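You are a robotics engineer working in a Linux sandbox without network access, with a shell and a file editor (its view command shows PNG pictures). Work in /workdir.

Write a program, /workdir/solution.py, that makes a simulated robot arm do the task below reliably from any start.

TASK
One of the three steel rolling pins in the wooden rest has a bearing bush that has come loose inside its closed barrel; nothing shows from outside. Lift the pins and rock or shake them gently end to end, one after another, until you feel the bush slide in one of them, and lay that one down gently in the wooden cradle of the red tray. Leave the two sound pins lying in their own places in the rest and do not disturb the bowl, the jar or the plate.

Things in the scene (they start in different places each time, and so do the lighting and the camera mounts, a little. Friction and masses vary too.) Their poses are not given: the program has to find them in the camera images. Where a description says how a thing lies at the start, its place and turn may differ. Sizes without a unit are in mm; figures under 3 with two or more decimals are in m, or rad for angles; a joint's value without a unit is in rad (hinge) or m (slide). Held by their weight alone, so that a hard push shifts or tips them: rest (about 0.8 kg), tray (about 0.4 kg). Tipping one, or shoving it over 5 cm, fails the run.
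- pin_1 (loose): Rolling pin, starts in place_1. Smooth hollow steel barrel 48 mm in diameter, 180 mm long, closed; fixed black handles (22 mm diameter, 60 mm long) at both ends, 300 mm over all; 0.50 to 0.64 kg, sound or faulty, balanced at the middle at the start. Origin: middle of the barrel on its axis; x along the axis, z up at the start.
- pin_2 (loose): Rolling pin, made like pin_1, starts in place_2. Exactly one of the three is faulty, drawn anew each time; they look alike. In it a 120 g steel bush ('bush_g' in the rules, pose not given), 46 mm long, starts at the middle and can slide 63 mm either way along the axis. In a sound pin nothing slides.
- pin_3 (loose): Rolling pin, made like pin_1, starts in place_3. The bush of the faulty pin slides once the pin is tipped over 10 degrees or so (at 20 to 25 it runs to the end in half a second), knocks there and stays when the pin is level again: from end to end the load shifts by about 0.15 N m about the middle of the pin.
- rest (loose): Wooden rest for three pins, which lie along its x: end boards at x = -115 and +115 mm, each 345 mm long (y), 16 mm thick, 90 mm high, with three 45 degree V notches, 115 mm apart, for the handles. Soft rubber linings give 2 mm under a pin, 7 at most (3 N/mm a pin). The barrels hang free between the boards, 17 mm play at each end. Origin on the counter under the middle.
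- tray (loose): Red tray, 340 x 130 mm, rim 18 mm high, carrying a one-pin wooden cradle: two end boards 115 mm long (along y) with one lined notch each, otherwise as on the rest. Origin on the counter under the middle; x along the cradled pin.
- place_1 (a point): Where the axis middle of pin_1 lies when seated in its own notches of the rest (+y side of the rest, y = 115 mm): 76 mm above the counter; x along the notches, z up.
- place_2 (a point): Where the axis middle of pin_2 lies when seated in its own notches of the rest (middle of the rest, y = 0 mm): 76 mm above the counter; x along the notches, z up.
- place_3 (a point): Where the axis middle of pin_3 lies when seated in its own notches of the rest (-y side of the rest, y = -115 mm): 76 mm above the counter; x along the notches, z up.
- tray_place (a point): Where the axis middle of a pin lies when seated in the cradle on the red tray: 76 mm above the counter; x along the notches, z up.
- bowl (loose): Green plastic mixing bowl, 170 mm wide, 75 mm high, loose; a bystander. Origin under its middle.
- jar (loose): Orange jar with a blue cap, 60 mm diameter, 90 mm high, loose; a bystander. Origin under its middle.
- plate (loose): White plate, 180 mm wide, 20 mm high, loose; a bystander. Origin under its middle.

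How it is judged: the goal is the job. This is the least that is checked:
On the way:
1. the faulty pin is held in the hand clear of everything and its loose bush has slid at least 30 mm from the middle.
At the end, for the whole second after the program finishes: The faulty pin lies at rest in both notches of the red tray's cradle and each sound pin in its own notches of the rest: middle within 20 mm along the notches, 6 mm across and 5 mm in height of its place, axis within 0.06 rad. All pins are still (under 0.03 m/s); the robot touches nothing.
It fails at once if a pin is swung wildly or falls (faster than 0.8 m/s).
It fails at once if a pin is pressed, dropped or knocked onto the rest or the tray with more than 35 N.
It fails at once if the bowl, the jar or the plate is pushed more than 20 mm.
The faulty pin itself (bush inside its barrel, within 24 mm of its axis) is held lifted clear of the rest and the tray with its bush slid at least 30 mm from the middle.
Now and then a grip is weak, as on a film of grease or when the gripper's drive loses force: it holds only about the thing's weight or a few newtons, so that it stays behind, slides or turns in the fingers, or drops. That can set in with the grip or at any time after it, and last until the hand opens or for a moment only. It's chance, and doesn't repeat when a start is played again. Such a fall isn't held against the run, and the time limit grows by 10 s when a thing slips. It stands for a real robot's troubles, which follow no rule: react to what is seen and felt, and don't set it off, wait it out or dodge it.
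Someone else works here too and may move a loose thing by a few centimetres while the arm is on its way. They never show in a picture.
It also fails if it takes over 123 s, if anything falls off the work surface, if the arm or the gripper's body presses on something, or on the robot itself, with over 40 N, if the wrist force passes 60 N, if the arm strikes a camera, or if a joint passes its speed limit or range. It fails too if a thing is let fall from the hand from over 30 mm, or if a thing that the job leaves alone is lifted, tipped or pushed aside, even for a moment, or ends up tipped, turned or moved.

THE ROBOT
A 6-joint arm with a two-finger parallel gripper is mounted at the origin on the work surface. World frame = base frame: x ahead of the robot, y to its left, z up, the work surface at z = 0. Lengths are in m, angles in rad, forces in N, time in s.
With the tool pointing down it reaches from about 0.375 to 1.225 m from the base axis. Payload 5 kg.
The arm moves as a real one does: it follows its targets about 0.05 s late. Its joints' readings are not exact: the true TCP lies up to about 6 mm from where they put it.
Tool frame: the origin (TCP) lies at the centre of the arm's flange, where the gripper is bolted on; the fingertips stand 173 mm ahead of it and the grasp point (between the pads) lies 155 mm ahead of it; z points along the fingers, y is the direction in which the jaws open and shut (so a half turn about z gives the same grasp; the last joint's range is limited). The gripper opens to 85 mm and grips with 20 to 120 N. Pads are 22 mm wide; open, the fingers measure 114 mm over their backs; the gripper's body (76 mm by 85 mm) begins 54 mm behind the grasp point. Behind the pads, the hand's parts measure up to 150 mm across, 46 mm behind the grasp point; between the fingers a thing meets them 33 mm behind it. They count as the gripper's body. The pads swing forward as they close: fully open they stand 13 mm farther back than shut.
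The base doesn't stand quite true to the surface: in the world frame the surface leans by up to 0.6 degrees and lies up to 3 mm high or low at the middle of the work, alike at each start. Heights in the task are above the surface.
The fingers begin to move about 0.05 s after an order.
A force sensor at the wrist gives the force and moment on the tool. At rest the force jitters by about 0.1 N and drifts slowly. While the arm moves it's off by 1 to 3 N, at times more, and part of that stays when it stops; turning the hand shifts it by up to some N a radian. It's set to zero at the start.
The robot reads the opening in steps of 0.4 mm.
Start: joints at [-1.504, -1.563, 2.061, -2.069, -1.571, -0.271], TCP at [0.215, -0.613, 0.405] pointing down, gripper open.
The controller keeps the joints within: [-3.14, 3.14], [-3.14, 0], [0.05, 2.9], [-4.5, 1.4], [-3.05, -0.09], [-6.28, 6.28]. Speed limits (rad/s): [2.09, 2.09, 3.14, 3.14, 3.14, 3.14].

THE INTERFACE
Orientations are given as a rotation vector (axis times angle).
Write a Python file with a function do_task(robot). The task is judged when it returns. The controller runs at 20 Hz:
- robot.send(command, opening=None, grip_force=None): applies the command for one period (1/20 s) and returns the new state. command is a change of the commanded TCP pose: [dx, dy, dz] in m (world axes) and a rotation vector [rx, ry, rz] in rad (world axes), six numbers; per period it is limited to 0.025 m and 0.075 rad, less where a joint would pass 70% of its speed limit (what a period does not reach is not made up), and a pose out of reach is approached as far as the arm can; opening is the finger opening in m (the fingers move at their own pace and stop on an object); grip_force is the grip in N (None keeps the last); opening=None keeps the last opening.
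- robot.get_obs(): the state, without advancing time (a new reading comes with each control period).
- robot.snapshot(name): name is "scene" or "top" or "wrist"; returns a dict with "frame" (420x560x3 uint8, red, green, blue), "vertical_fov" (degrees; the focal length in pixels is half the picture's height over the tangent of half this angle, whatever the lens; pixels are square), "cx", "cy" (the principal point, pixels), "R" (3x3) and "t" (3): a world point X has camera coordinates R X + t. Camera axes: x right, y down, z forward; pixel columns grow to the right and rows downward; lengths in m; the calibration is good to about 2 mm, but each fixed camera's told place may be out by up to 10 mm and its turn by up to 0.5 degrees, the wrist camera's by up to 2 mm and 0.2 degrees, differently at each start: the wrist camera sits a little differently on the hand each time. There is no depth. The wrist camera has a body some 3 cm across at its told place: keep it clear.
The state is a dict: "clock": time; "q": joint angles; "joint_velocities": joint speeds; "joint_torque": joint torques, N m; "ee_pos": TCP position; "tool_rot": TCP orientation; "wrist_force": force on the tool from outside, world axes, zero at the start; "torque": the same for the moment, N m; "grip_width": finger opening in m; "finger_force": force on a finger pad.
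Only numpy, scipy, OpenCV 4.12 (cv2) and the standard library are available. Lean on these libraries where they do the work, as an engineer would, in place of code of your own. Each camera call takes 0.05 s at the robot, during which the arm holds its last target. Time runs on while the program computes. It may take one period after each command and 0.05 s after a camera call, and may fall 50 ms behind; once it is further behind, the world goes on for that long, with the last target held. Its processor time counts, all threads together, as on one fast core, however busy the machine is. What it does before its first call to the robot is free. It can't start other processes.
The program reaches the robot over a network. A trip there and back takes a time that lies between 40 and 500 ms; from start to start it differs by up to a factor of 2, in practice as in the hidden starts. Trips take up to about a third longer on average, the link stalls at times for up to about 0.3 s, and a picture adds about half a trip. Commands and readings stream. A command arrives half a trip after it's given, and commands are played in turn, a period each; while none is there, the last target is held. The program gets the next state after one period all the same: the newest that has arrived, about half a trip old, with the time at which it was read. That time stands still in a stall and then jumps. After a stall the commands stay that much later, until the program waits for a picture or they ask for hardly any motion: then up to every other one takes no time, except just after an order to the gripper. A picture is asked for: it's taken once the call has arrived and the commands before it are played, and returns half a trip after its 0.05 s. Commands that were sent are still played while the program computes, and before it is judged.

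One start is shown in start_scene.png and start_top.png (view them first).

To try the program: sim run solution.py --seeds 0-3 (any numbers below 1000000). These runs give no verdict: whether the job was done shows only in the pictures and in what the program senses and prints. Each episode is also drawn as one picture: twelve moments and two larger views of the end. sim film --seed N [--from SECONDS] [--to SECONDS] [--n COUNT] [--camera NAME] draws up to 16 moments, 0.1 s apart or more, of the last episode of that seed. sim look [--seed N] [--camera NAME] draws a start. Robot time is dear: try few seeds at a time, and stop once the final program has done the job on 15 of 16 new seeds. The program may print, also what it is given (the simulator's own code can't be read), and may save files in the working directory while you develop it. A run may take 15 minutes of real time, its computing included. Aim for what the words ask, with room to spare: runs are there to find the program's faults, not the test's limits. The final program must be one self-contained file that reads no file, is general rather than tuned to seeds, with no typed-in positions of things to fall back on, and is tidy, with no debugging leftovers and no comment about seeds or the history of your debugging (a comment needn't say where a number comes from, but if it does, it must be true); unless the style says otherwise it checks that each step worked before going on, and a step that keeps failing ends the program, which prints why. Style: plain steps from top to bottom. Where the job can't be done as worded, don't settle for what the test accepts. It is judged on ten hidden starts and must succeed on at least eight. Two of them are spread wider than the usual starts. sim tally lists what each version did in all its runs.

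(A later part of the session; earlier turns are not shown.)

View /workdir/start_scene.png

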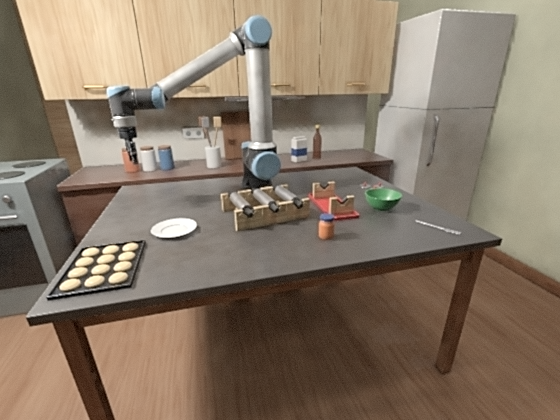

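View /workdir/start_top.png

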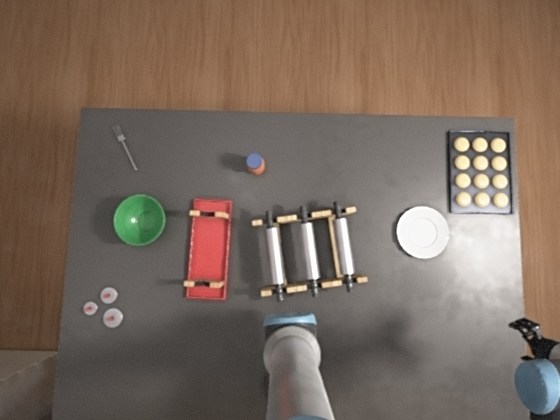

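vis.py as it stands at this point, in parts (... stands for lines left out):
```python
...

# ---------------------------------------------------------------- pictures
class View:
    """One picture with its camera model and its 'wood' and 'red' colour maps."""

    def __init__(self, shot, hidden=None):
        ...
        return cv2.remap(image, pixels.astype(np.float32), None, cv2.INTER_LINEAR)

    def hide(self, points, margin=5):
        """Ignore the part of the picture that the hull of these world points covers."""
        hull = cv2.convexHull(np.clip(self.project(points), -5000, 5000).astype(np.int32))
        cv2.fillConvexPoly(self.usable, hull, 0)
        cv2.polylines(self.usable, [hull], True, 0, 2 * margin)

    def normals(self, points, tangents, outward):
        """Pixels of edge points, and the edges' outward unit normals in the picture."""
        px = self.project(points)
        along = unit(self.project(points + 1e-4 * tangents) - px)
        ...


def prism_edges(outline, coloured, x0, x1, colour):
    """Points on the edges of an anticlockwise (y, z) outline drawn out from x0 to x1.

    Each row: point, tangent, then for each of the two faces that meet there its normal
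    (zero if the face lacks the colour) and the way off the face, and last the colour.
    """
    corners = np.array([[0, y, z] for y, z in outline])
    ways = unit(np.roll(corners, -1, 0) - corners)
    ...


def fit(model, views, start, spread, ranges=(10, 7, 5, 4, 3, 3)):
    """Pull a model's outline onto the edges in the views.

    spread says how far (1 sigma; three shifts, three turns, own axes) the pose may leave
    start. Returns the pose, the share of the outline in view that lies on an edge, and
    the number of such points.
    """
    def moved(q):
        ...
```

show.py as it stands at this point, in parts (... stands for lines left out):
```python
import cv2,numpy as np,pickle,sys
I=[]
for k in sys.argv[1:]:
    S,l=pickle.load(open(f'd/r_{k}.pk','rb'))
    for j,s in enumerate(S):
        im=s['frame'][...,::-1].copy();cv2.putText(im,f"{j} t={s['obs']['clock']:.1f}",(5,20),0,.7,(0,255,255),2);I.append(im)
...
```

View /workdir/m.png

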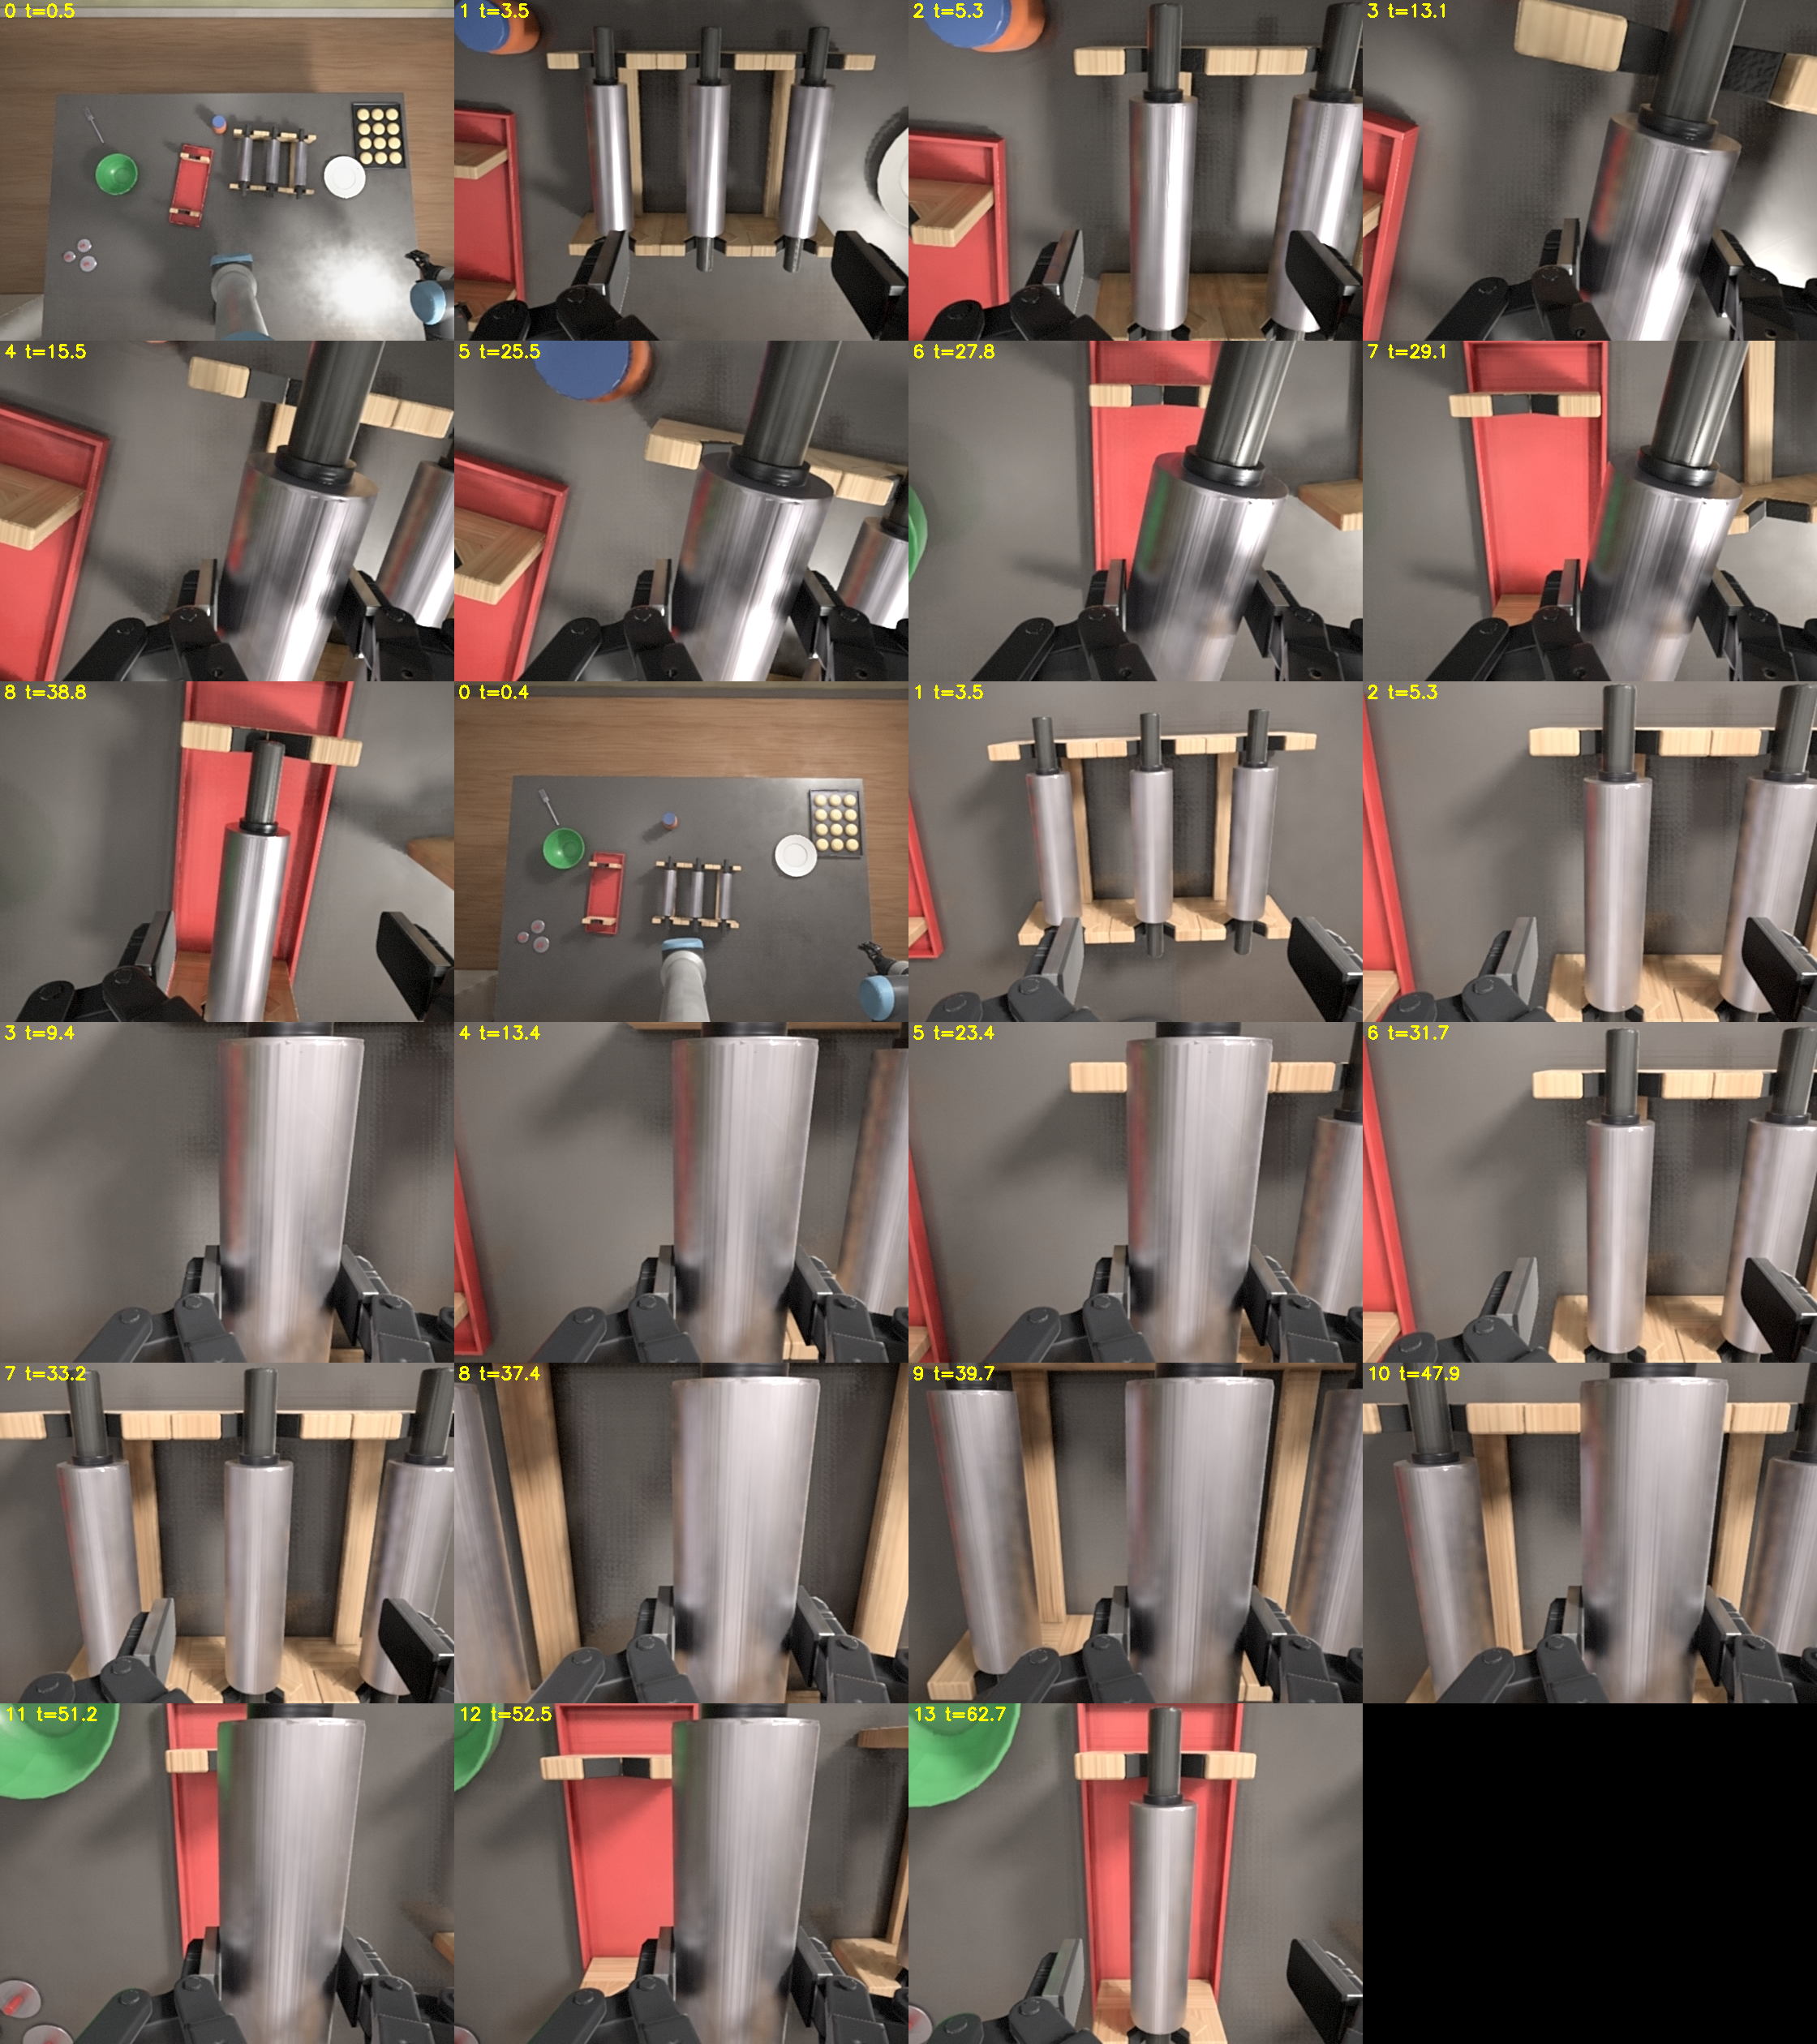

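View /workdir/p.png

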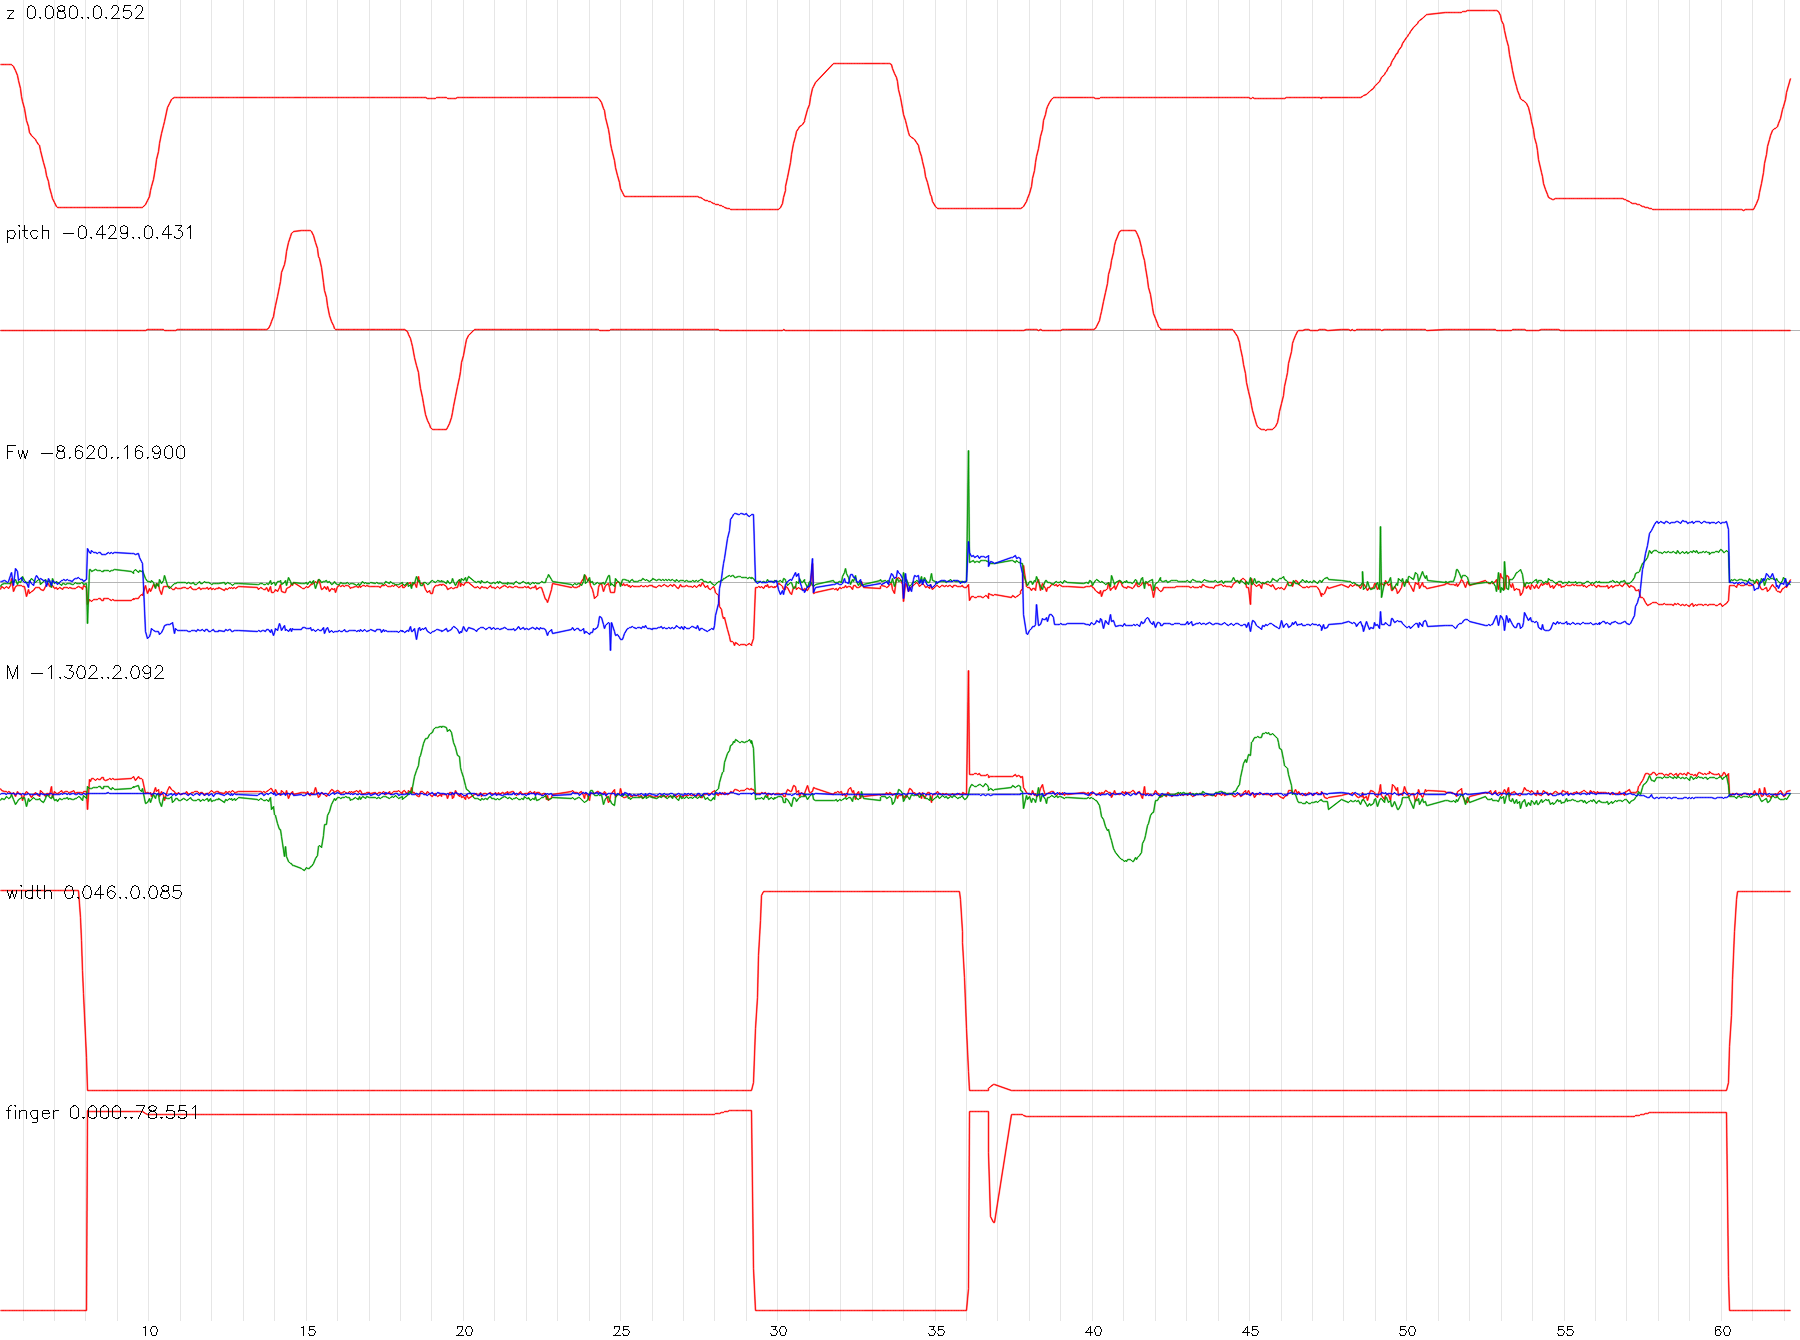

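```bash
cd /workdir; cat > vis.py <<'E'
"""Find the rolling pin with the loose bush by rocking the pins, and lay it in the tray.

The rest, the tray and the pins are found by fitting their outlines to the pictures. A pin is
tipped one way, levelled, tipped the other way and levelled again: if its bush is loose, the
moment at the wrist differs between the two level readings. Units are m, rad, N and s.
"""
import cv2
import numpy as np
from scipy.spatial.transform import Rotation

# The things
BOARD_X, BOARD_HALF, BOARD_TOP = 0.115, 0.008, 0.090
NOTCH_HALF, NOTCH_PITCH, SEAT_Z = 0.026, 0.115, 0.076
BARREL_R, BARREL_HALF, HANDLE_R, PIN_HALF = 0.024, 0.090, 0.011, 0.150
LINING_STIFFNESS = 3000.0
BUSH_MOMENT = 0.15

X, Y, Z = np.eye(3)
WOOD, RED = 0, 1


# ------------------------------------------------------------------------------ geometry
class Pose:
    """A position and a rotation. Pins, stands and the hand all have x along the pin, z up."""

    def __init__(self, p, rot=Rotation.identity()):
        self.p, self.rot = np.array(p, float), rot

    def __mul__(self, other):
        return Pose(self.at(other.p), self.rot * other.rot)

    def inv(self):
        return Pose(-self.rot.inv().apply(self.p), self.rot.inv())

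    def at(self, points):
        return np.asarray(points, float) @ self.rot.as_matrix().T + self.p

    def shifted(self, x=0.0, y=0.0, z=0.0):
        return Pose(self.at([x, y, z]), self.rot)

    def raised(self, height):
        return Pose(self.p + height * Z, self.rot)

    def pitched(self, angle):
        return Pose(self.p, self.rot * Rotation.from_rotvec(angle * Y))

    @property
    def yaw(self):
        axis = self.rot.apply(X)
        return np.arctan2(axis[1], axis[0])

    @property
    def pitch(self):
        return -np.arcsin(self.rot.apply(X)[2])


def level(p, yaw):
    return Pose(p, Rotation.from_rotvec(yaw * Z))


def unit(v):
    return v / np.maximum(np.linalg.norm(v, axis=-1, keepdims=True), 1e-12)


def lattice(xs, ys, zs):
    return np.stack(np.meshgrid(xs, ys, zs, indexing="ij"), -1).reshape(-1, 3)


# -------------------------------------------------------------------------------- vision
class View:
    """One picture with its camera model and its 'wood' and 'red' colour maps."""

    def __init__(self, shot):
        self.rgb = shot["frame"].astype(np.float32)
        self.focal = len(self.rgb) / 2 / np.tan(np.radians(shot["vertical_fov"]) / 2)
        self.centre = np.array([shot["cx"], shot["cy"]])
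        self.R, self.t = np.array(shot["R"]), np.array(shot["t"])
        self.eye = -self.R.T @ self.t
        r, g, b = cv2.split(self.rgb)
        wood = np.minimum(g - b, r - g + 15) / (g + b + 120) / 0.11
        red = (r - 2 * g + b) / (r + g + 120) / 0.30
        self.colour = np.clip(cv2.merge([wood, red]), 0, 1.2)
        self.steel = np.log(np.maximum(b - np.maximum(r - b - 25, 0), 0) + 30)
        self.usable = np.ones_like(r)

    def project(self, points):
        c = points @ self.R.T + self.t
        return self.focal * c[..., :2] / np.maximum(c[..., 2:], 1e-3) + self.centre

    @staticmethod
    def sample(image, pixels):
        return cv2.remap(image, pixels.astype(np.float32), None, cv2.INTER_LINEAR)

    def hide(self, points):
        """Ignore the part of the picture that the hull of these world points covers."""
        hull = cv2.convexHull(np.clip(self.project(points), -5000, 5000).astype(np.int32))
        cv2.fillConvexPoly(self.usable, hull, 0)

    def hide_hand(self, hand, opening):
        for side in (-1, 1):
            pad = lattice([-0.013, 0.013], side * (opening / 2 + np.array([-0.002, 0.018])), [-0.016, 0.03])
            links = lattice([-0.021, 0.021], side * (opening / 2 + np.array([-0.004, 0.03])), [0.02, 0.07])
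            self.hide(hand.at(pad))
            self.hide(hand.at(links))

    def normals(self, points, tangents, outward):
        """Pixels of edge points, and the edges' outward unit normals in the picture."""
        px = self.project(points)
        along = unit(self.project(points + 1e-4 * tangents) - px)
        n = np.stack([-along[:, 1], along[:, 0]], 1)
        side = np.sum(n * (self.project(points + 1e-4 * outward) - px), 1)
        return px, n * np.where(side < 0, -1, 1)[:, None]

    def plan(self, frame, reach, cell):
        """The points of a square grid in a frame's xy plane, and their pixels."""
        ticks = np.arange(-int(reach / cell), int(reach / cell) + 1) * cell
        points = frame.at(lattice(ticks, ticks, [0])).reshape(len(ticks), len(ticks), 3)
        return points, self.project(points)


def strongest(matches, count, apart):
    """The best poses of (score, pose) pairs, leaving out near repeats."""
    kept = []
    for _, pose in sorted(matches, key=lambda match: -match[0]):
        if all(np.linalg.norm((pose.p - k.p)[:2]) + 0.1 * abs(pose.yaw - k.yaw) > apart for k in kept):
            kept.append(pose)
            if len(kept) == count:
                break
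    return kept


def peaks(score, count):
    """Indices of the highest local maxima of a score map."""
    i, j = np.nonzero(score >= cv2.dilate(score, np.ones((7, 7), np.uint8)))
    best = np.argsort(-score[i, j])[:count]
    return zip(i[best], j[best])


def fit(model, views, start, spread, reaches=(10, 7, 5, 3, 3)):
    """Pull a model's outline onto the edges in the views.

    spread says how far the pose may leave start (one sigma; three shifts and three turns, in
    its own axes). Returns the pose, how many outline points lie on an edge, and how many are in view.
    """
    def moved(q):
        return start * Pose(q[:3], Rotation.from_rotvec(q[3:]))

    q, prior = np.zeros(6), np.diag(1 / np.array(spread, float) ** 2)
    for reach in reaches:
        pose, offsets = moved(q), np.arange(-reach - 2.5, reach + 2.6, 0.5)
        nudged = [moved(q + 1e-5 * d) for d in np.eye(6)]
        gaps, slopes, weights, seen = [], [], [], 0
        for view in views:
            points, px, n, rays, strength = model.edges_near(view, pose, offsets)
            usable = view.sample(view.usable, rays).min(1) > 0.99
            rows = np.arange(len(px))
            k = (strength[:, 1:-1] * (1 - 0.5 * (offsets[5:-5] / reach) ** 2)).argmax(1) + 1
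            a, b, c = strength[rows, k - 1], strength[rows, k], strength[rows, k + 1]
            gap = offsets[k + 4] + 0.5 * np.clip(0.5 * (a - c) / np.minimum(a - 2 * b + c, -1e-6), -1, 1)
            slope = np.stack([np.sum((view.project(p.at(points)) - px) * n, 1) for p in nudged], 1) / 1e-5
            found = usable & (b > 0.5)
            gaps.append(gap[found])
            slopes.append(slope[found])
            weights.append(np.minimum(b[found], 1))
            seen += int(usable.sum())
        gap, slope, weight = np.concatenate(gaps), np.vstack(slopes), np.concatenate(weights)
        step = np.zeros(6)
        for _ in range(6):
            w = 0.2 * weight / (1 + ((gap - slope @ step) / (0.3 * reach)) ** 2)
            step = np.linalg.solve((slope.T * w) @ slope + prior, (slope.T * w) @ gap - prior @ q)
        q = q + step
    return moved(q), float(np.sum(weight[abs(gap - slope @ step) < 1.5])), seen


def prism_edges(outline, coloured, x0, x1, colour):
    """Points on the edges of an anticlockwise (y, z) outline drawn out from x0 to x1.

    Each row holds the point and the tangent; then, for each of the two faces that meet there,
    its normal (zero if it lacks the colour) and the way off the face; and last the colour.
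    """
    corners = np.array([[0, y, z] for y, z in outline])
    ways = unit(np.roll(corners, -1, 0) - corners)
    normals = np.cross(ways, X) * np.array(coloured)[:, None]
    rows = []

    def add(a, b, spacing, *faces):
        n = int(np.linalg.norm(b - a) / spacing)
        for u in (np.arange(n) + 1) / (n + 1):
            rows.append(np.r_[a + u * (b - a), unit(b - a), np.concatenate(faces), colour])

    for i, a in enumerate(corners):
        b = corners[(i + 1) % len(corners)]
        spacing = 0.002 if x1 - x0 < 0.05 else 0.008
        add(a + x0 * X, a + x1 * X, spacing, normals[i], -ways[i], normals[i - 1], ways[i - 1])
        for x, out in ((x0, -X), (x1, X)):
            add(a + x * X, b + x * X, 0.006, normals[i], out, out, np.cross(ways[i], X))
    return np.array(rows)


class Stand:
    """Two notched end boards: the rest, or the cradle with its red tray."""

    def __init__(self, name, notches, on_tray=False):
        self.name, self.notches, self.on_tray, self.pose = name, notches, on_tray, None
        self.half = half = NOTCH_PITCH * len(notches) / 2
        foot = 0.005 if on_tray else 0.0
        outline, wooden = [(-half, foot), (half, foot), (half, BOARD_TOP)], [1, 1, 1]
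        for y in notches:
            outline += [(y + NOTCH_HALF, BOARD_TOP), (y, BOARD_TOP - NOTCH_HALF), (y - NOTCH_HALF, BOARD_TOP)]
            wooden += [0, 0, 1]
        outline, wooden = outline + [(-half, BOARD_TOP)], wooden + [1]
        parts = [prism_edges(outline, wooden, x - BOARD_HALF, x + BOARD_HALF, WOOD) for x in (-BOARD_X, BOARD_X)]
        if on_tray:
            rim = [(-0.065, 0), (0.065, 0), (0.065, 0.018), (-0.065, 0.018)]
            parts.append(prism_edges(rim, [1, 1, 1, 1], -0.17, 0.17, RED))
        self.edges = np.vstack(parts)

    def edges_near(self, view, pose, offsets):
        """Outline points where the colour ends, and the edge strength along their normals."""
        e, turn = self.edges, pose.rot.as_matrix().T
        sight = pose.inv().at(view.eye) - e[:, :3]
        first, second = np.sum(sight * e[:, 6:9], 1) > 0, np.sum(sight * e[:, 12:15], 1) > 0
        e, first = e[first ^ second], first[first ^ second]
        outward = np.where(first[:, None], e[:, 9:12], e[:, 15:18])
        px, n = view.normals(pose.at(e[:, :3]), e[:, 3:6] @ turn, outward @ turn)
        rays = px[:, None] + offsets[None, :, None] * n[:, None]
        tint = view.sample(view.colour, rays)[np.arange(len(px)), :, e[:, 18].astype(int)]
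        fades = np.clip((tint[:, :-8] - tint[:, 8:] - 0.08) / 0.3, 0, 1)
        rgb = view.sample(view.rgb, rays)
        return e[:, :3], px, n, rays, fades * np.linalg.norm(rgb[:, 2:-6] - rgb[:, 6:-2], axis=2) / 40

    def guesses(self, view, centre, reach, yaws, cell):
        """Likely poses, from matching the wooden board tops in a plan view of their plane."""
        size = int(0.24 / cell)
        gx, gy = np.mgrid[-size:size + 1, -size:size + 1] * cell
        points, px = view.plan(Pose(centre + BOARD_TOP * Z), reach + size * cell, cell)
        tint = np.clip((view.sample(view.colour, px) - 0.25) / 0.3, 0, 1)
        wood, red = cv2.split((tint - 0.4) * view.sample(view.usable, px)[..., None])
        matches = []
        for yaw in yaws:
            x, y = abs(gx * np.cos(yaw) + gy * np.sin(yaw)), abs(gy * np.cos(yaw) - gx * np.sin(yaw))
            notch = np.min([abs(y - n) for n in self.notches], 0) < NOTCH_HALF
            board = abs(x - BOARD_X) < BOARD_HALF
            top = board & ~notch & (y < self.half)
            bare = (board & ~top & (y < self.half + 0.02)) | ((abs(x - BOARD_X - 0.02) < 0.008) & (y < self.half))
            floor = (x < 0.09) & (y < 0.05)
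            score = cv2.matchTemplate(wood, np.float32(top / top.sum() - bare / bare.sum()), cv2.TM_CCORR)
            redness = cv2.matchTemplate(red, np.float32(floor / floor.sum()), cv2.TM_CCORR)
            score += redness * (0.5 if self.on_tray else -0.5)
            matches += [(score[i, j], level(points[i + size, j + size] - BOARD_TOP * Z, yaw))
                        for i, j in peaks(score, 3)]
        return strongest(matches, 8, 0.012)

    def accept(self, fits):
        """Take the best of some fits as the stand's pose, if it is good enough."""
        pose, hits, seen = max(fits, key=lambda f: f[1])
        if hits < max(40, 0.3 * seen):
            return False
        self.pose = level(pose.at(SEAT_Z * Z) - SEAT_Z * Z, pose.yaw)
        return True

    def find(self, view):
        """Search the whole workspace in a picture from above."""
        guesses = self.guesses(view, np.array([0.7, 0, 0]), 0.6, np.radians(np.arange(-80, 81, 5)), 0.006)
        return self.accept([fit(self, [view], g, [0.05, 0.05, 1e-4, 1e-4, 1e-4, 0.2], (4, 3, 3)) for g in guesses])

    def track(self, view):
        """Search round the last known pose in a wrist picture."""
        guesses = self.guesses(view, self.pose.p, 0.08, self.pose.yaw + np.radians(np.arange(-18, 19, 3)), 0.004)
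        spread = [0.05, 0.05, 0.004, 0.004, 0.004, 0.2]
        return self.accept([fit(self, [view], g, spread) for g in [self.pose] + guesses])


class PinModel:
    """The outline of a rolling pin: the sides and ends of its barrel and handles."""

    def __init__(self):
        rows = []  # x, radius, which side (0 on an end), angle from the camera's direction
        for sign in (-1, 1):
            for radius, xs in ((BARREL_R, np.arange(0.004, 0.088, 0.008)), (HANDLE_R, np.arange(0.104, 0.148, 0.004))):
                rows += [(x, radius, sign, 0) for x in np.r_[xs, -xs]]
            rows += [(sign * BARREL_HALF, BARREL_R, 0, angle) for angle in np.linspace(-1, 1, 15)]
            rows += [(sign * PIN_HALF, HANDLE_R, 0, angle) for angle in np.linspace(-0.8, 0.8, 7)]
        self.x, self.radius, self.side, self.angle = np.array(rows).T

    def edges_near(self, view, pose, offsets):
        """Outline points, and the strength of sharp edges (not shading) along their normals."""
        eye, turn = pose.inv().at(view.eye), pose.rot.as_matrix().T
        grazing = np.arccos(np.minimum(self.radius / np.hypot(eye[1], eye[2]), 1))
        angle = np.arctan2(eye[2], eye[1]) + self.angle + self.side * grazing
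        radial = np.outer(np.cos(angle), Y) + np.outer(np.sin(angle), Z)
        points = np.outer(self.x, X) + self.radius[:, None] * radial
        on_end = (self.side == 0)[:, None]
        tangent = np.where(on_end, np.cross(X, radial), X)
        outward = np.where(on_end, np.outer(np.sign(self.x), X), radial)
        px, n = view.normals(pose.at(points), tangent @ turn, outward @ turn)
        rays = px[:, None] + offsets[None, :, None] * n[:, None]
        along = np.stack([-n[:, 1], n[:, 0]], 1)[:, None]
        rgb = np.mean([view.sample(view.rgb, rays + k * along) for k in (-3, -1, 1, 3)], 0)
        step, trend = rgb[:, 3:-5] - rgb[:, 5:-3], (rgb[:, :-8] - rgb[:, 8:]) / 4
        return points, px, n, rays, np.sqrt(np.linalg.norm(step - 0.7 * trend, axis=2) / 12)

    @staticmethod
    def hull(pose):
        """Points round the barrel."""
        ring = np.linspace(0, 2 * np.pi, 16, endpoint=False)
        return pose.at([[x, BARREL_R * np.cos(a), BARREL_R * np.sin(a)]
                        for x in (-BARREL_HALF, BARREL_HALF) for a in ring])

    @staticmethod
    def contrast(view, pose):
        """How much brighter the barrel is than the handles, at the ends that are in view."""
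        ends = []
        for sign in (-1, 1):
            barrel = view.project(pose.at(lattice(sign * np.linspace(0.06, 0.08, 5), [-0.008, 0, 0.008], [0.022])))
            handle = view.project(pose.at(lattice(sign * np.linspace(0.102, 0.125, 5), [-0.005, 0, 0.005], [0.01])))
            px = np.stack([barrel, handle])
            if view.sample(view.usable, px).min() > 0.99:
                bright, dark = np.median(view.sample(view.steel, px), 1)
                ends.append(bright - dark)
        return min(ends, default=np.nan)

    def best(self, views, starts, spread, reaches):
        """The best fit from several starts, or None if none shows a pin."""
        fits = [fit(self, views, start, spread, reaches) for start in starts]
        fits = [(hits / seen, pose) for pose, hits, seen in fits
                if seen >= 60 and any(self.contrast(view, pose) > 0.2 for view in views)]
        share, pose = max(fits, key=lambda f: f[0], default=(0, None))
        return pose if share > 0.55 else None

    def in_seat(self, view, seat):
        """The pose of the pin that lies in both notches of a seat, or None."""
        starts = [seat.shifted(x) for x in np.linspace(-0.016, 0.016, 5)]
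        pose = self.best([view], starts, [0.02, 0.002, 0.002, 1e-4, 0.01, 0.01], (7, 5, 3, 3))
        if pose is None:
            return None
        off = seat.inv() * pose
        seated = np.all(abs(off.p) < [0.0175, 0.004, 0.005]) and max(abs(off.yaw), abs(off.pitch)) < 0.035
        return seat.shifted(off.p[0]) if seated else None

    def in_hand(self, view, hand):
        """Whether the pin still sits in the fingers the way it was gripped."""
        pose, hits, seen = fit(self, [view], hand, [0.005, 0.002, 0.004, 1e-4, 0.04, 0.01], (14, 10, 6, 4, 3))
        off = hand.inv() * pose
        return hits > 0.4 * seen and abs(off.p[0]) < 0.007 and abs(off.p[2]) < 0.006 and abs(off.pitch) < 0.05

    def anywhere(self, views, around, others):
        """The pose of a pin that may lie anyhow, from two views, leaving out the other pins."""
        cell, matches = 0.003, []
        for yaw in around.yaw + np.radians(np.arange(-90, 90, 5)):
            points, px = views[0].plan(level([*around.p[:2], SEAT_Z], yaw), 0.36, cell)
            steel = views[0].sample(views[0].steel, px)
            short, long = cv2.blur(steel, (4, 8)), cv2.blur(steel, (5, 50))
            ends = [np.roll(short, 22 * s, 0) - np.roll(short, 38 * s, 0) for s in (-1, 1)]
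            sides = [long - np.roll(long, 11 * s, 1) for s in (-1, 1)]
            score = np.minimum(*ends) + 0.5 * np.minimum(*sides)
            score *= cv2.erode(views[0].sample(views[0].usable, px), np.ones((80, 1), np.uint8))
            matches += [(score[i, j], level(points[i, j], yaw)) for i, j in peaks(score, 4)]

        def is_new(pose):
            return all(np.linalg.norm((other.inv() * pose).p[1:]) > 0.02 or abs(other.yaw - pose.yaw) > 0.3
                       for other in others)

        fits, spread = [], [0.03, 0.03, 0.03, 1e-4, 0.3, 0.2]
        for guess in strongest([m for m in matches if is_new(m[1])], 3, 0.03):
            ray = (guess.p - views[0].eye) / (guess.p - views[0].eye)[2]
            for z, pitch in [(z, pitch) for z in (0.026, 0.052, 0.078, 0.104, 0.13) for pitch in (-0.25, 0, 0.25)]:
                start = level(guess.p + (z - SEAT_Z) * ray, guess.yaw).pitched(pitch)
                fits.append(fit(self, views, start, spread, (12, 8, 4)))
        fits = sorted((f for f in fits if is_new(f[0])), key=lambda f: -f[1])
        return self.best(views, [f[0] for f in fits[:5]], spread, (6, 4, 3, 3))


PIN = PinModel()
E
cat > t4.py <<'E'
from vis import *
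import vis,pickle,glob,time,sys
np.set_printoptions(precision=4,suppress=True,linewidth=200)
FL=Pose([0,0,.156],Rotation.from_rotvec(np.pi*X))
def hand(o): return Pose(o['ee_pos'],Rotation.from_rotvec(o['tool_rot']))*FL.inv()
def mk(s):
    v=View(s);v.hide_hand(hand(s['obs']),s['obs']['grip_width']);return v
def draw(im,v,m,p,s=1,c=(255,0,0)):
    px=m.edges_near(v,p,np.arange(-5,5.1,.5))[1]
    for a in px:
        if abs(a).max()<2000: cv2.circle(im,(int((a[0]+.5)*s),int((a[1]+.5)*s)),1,c,-1)
def tile(I,n=4,f='m.png'):
    I=list(I)
    while len(I)%n:I.append(0*I[0])
    cv2.imwrite(f,np.vstack([np.hstack(I[i:i+n]) for i in range(0,len(I),n)]))
if __name__=='__main__':
  rng=np.random.default_rng(0);I=[]
  for k,idx in (('80858983',[1,2,5,6,7,8]),('73091708',range(1,14))):
    S,l=pickle.load(open(f'd/r_{k}.pk','rb'))
    rest,tray=Stand('rest',(-.115,0,.115)[::-1]),Stand('tray',(0,),True)
    t=time.process_time();top=View(S[0]);print(rest.find(top),tray.find(top),rest.pose.p,tray.pose.p,time.process_time()-t)
    for j in idx:
        s=S[j];v=mk(s);h=hand(s['obs']);held=s['obs']['grip_width']<.06
        if held:
            pose,hits,seen=fit(PIN,[v],h,[0.005, 0.002, 0.004, 1e-4, 0.04, 0.01], (14, 10, 6, 4, 3));o=h.inv()*pose
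            print('   inhand',PIN.in_hand(v,h),o.p,round(o.pitch,3),round(o.yaw,3),round(hits),seen);v.hide(PIN.hull(h))
        m=min((rest,tray),key=lambda m:abs(m.pose.p[1]-h.p[1]-.03))
        im=(v.rgb*(.6+.4*v.usable[...,None]))[...,::-1].astype(np.uint8).copy();I.append(im)
        if held:draw(im,v,PIN,pose,c=(0,255,0))
        if held and h.p[2]<.19 and (m.pose.inv()*h).p[0]<.02: continue
        t=time.process_time();ok=m.track(v);t=time.process_time()-t;p=m.pose
        _,hits,seen=fit(m,[v],p,[.05,.05,.004,.004,.004,.2]);bad=[]
        for r in range(12):
            m.pose=level(p.p+np.r_[rng.uniform(-.05,.05,2),0],p.yaw+rng.uniform(-.2,.2))
            if not m.track(v):bad.append('F')
            elif np.linalg.norm(m.pose.p-p.p)>.004:bad.append((m.pose.p-p.p,fit(m,[v],m.pose,[.05,.05,.004,.004,.004,.2])[1:]))
        m.pose=p;print(k,j,m.name,held,ok,p.p,round(p.yaw,3),round(hits),seen,round(t,2),bad);draw(im,v,m,p)
        if not held:
            for y in m.notches:
                seat=p.shifted(0,y,SEAT_Z);q=PIN.in_seat(v,seat);f=fit(PIN,[v],seat,[0.02, 0.002, 0.002, 1e-4, 0.01, 0.01]);o=seat.inv()*f[0]
                print('      seat',y,q is not None,o.p,round(o.pitch,3),round(o.yaw,3),round(f[1]),f[2],PIN.contrast(v,f[0]))
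  tile(I)
E
OMP_NUM_THREADS=1 python3 t4.py
```

View /workdir/m.png

```text
True True [ 0.6171 -0.164   0.    ] [0.5262 0.1839 0.    ] 0.21130777099999998
80858983 1 rest False True [ 0.6204 -0.1709  0.0026] -0.092 170 319 0.1 []
      seat 0.115 True [ 0.0006  0.0007 -0.0004] 0.002 -0.003 72 82 0.6165199
      seat 0 True [ 0.0005 -0.0001 -0.0002] 0.001 -0.001 118 132 0.5915055
      seat -0.115 True [ 0.0006 -0.0009  0.0005] 0.001 0.001 109 126 0.6374626
80858983 2 rest False True [ 0.6213 -0.1702  0.0031] -0.089 92 180 0.11 []
      seat 0.115 True [ 0.0002 -0.     -0.0009] 0.002 -0.003 98 106 0.5123091
      seat 0 True [ 0.0001 -0.0002  0.0004] -0.0 -0.003 57 63 0.6563153
      seat -0.115 False [0. 0. 0.] -0.0 0.0 0 0 nan
   inhand False [0.0008 0.0002 0.0005] -0.015 -0.002 6 33
80858983 5 rest True False [ 0.6213 -0.1702  0.0031] -0.089 14 27 0.11 ['F', 'F', 'F', 'F', 'F', 'F', 'F', 'F', 'F', 'F', 'F', 'F']
   inhand False [ 0.0001 -0.001   0.0004] -0.008 -0.004 5 31
80858983 6 tray True True [0.5309 0.1795 0.0003] -0.187 53 56 0.09 []
   inhand False [ 0.0004 -0.0001  0.0019] -0.008 0.0 6 31
80858983 7 tray True True [ 0.5307  0.1796 -0.0012] -0.189 84 101 0.09 []
80858983 8 tray False True [0.5324 0.1813 0.0023] -0.297 127 228 0.09 []
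      seat 0 True [-0.0002 -0.0004  0.0009] 0.001 0.002 50 107 -0.11473179
True True [ 0.4213 -0.045   0.    ] [0.4205 0.3481 0.    ] 0.22675819700000055
73091708 1 rest False True [ 0.4248 -0.0465  0.0051] -0.052 158 319 0.11 []
      seat 0.115 True [ 0.0008  0.0009 -0.0004] 0.003 -0.003 71 80 0.54067516
      seat 0 True [ 0.0004  0.0003 -0.0001] 0.002 -0.0 113 132 0.5520687
      seat -0.115 True [ 0.0002 -0.0004  0.    ] 0.001 -0.001 108 128 0.601902
73091708 2 rest False True [ 0.4258 -0.0455  0.0052] -0.054 96 181 0.11 []
      seat 0.115 True [ 0.0004 -0.0001 -0.0006] 0.003 0.0 97 106 0.48006058
      seat 0 True [0.0011 0.0002 0.0009] 0.002 -0.001 57 63 0.48888063
      seat -0.115 False [0. 0. 0.] -0.0 0.0 0 0 nan
   inhand True [ 0.0003 -0.002  -0.0031] 0.012 -0.001 28 32
   inhand True [ 0.0003 -0.002  -0.0033] 0.009 -0.001 31 32
   inhand True [ 0.0002 -0.002  -0.0028] 0.016 -0.001 30 31
73091708 5 rest True True [ 0.426  -0.0475  0.0037] -0.054 53 61 0.11 []
73091708 6 rest False True [ 0.4256 -0.0474  0.005 ] -0.054 94 180 0.11 []
      seat 0.115 True [-0.0002 -0.0002 -0.0007] 0.004 0.0 98 110 0.48498344
      seat 0 True [ 0.0008 -0.0001  0.001 ] 0.001 -0.001 52 60 0.4773836
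      seat -0.115 False [0. 0. 0.] -0.0 0.0 0 0 nan
73091708 7 rest False True [ 0.4253 -0.0478  0.0056] -0.055 82 213 0.12 []
      seat 0.115 True [-0.0006  0.0003 -0.0023] 0.006 0.003 50 68 0.54453087
      seat 0 True [ 0.0006 -0.0004 -0.    ] 0.0 0.002 92 106 0.51067114
      seat -0.115 False [ 0.001  -0.0002  0.001 ] 0.002 0.001 39 57 0.5796561
   inhand True [ 0.0002 -0.0019 -0.0013] 0.01 -0.0 29 31
   inhand True [ 0.0003 -0.0018 -0.0013] 0.007 0.0 29 31
   inhand True [ 0.0001 -0.0018 -0.001 ] 0.013 -0.001 29 31
73091708 10 rest True True [0.4303 0.0343 0.0051] -0.053 57 114 0.1 [(array([-0.0046, -0.0839, -0.0005]), (52.395484924316406, 112)), (array([-0.0046, -0.0839, -0.0005]), (52.386985778808594, 112)), (array([-0.0046, -0.0839, -0.0005]), (52.33750534057617, 112)), (array([-0.0046, -0.0839, -0.0005]), (52.36923599243164, 112)), 'F', 'F', 'F', 'F', (array([-0.0046, -0.0839, -0.0005]), (52.347068786621094, 112)), 'F', 'F', (array([-0.0046, -0.0839, -0.0005]), (52.382606506347656, 112))]
   inhand True [ 0.0002 -0.0019 -0.0015] 0.011 -0.0 31 31
73091708 11 tray True True [0.429  0.3503 0.0006] -0.071 54 58 0.09 []
   inhand True [ 0.0002 -0.0021 -0.0015] 0.012 -0.001 31 31
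73091708 12 tray True True [0.4287 0.3502 0.001 ] -0.074 80 101 0.09 []
73091708 13 tray False True [0.429  0.3496 0.0039] -0.07 160 250 0.09 []
      seat 0 True [ 0.0005  0.0001 -0.001 ] 0.003 -0.0 100 106 0.5110717
```

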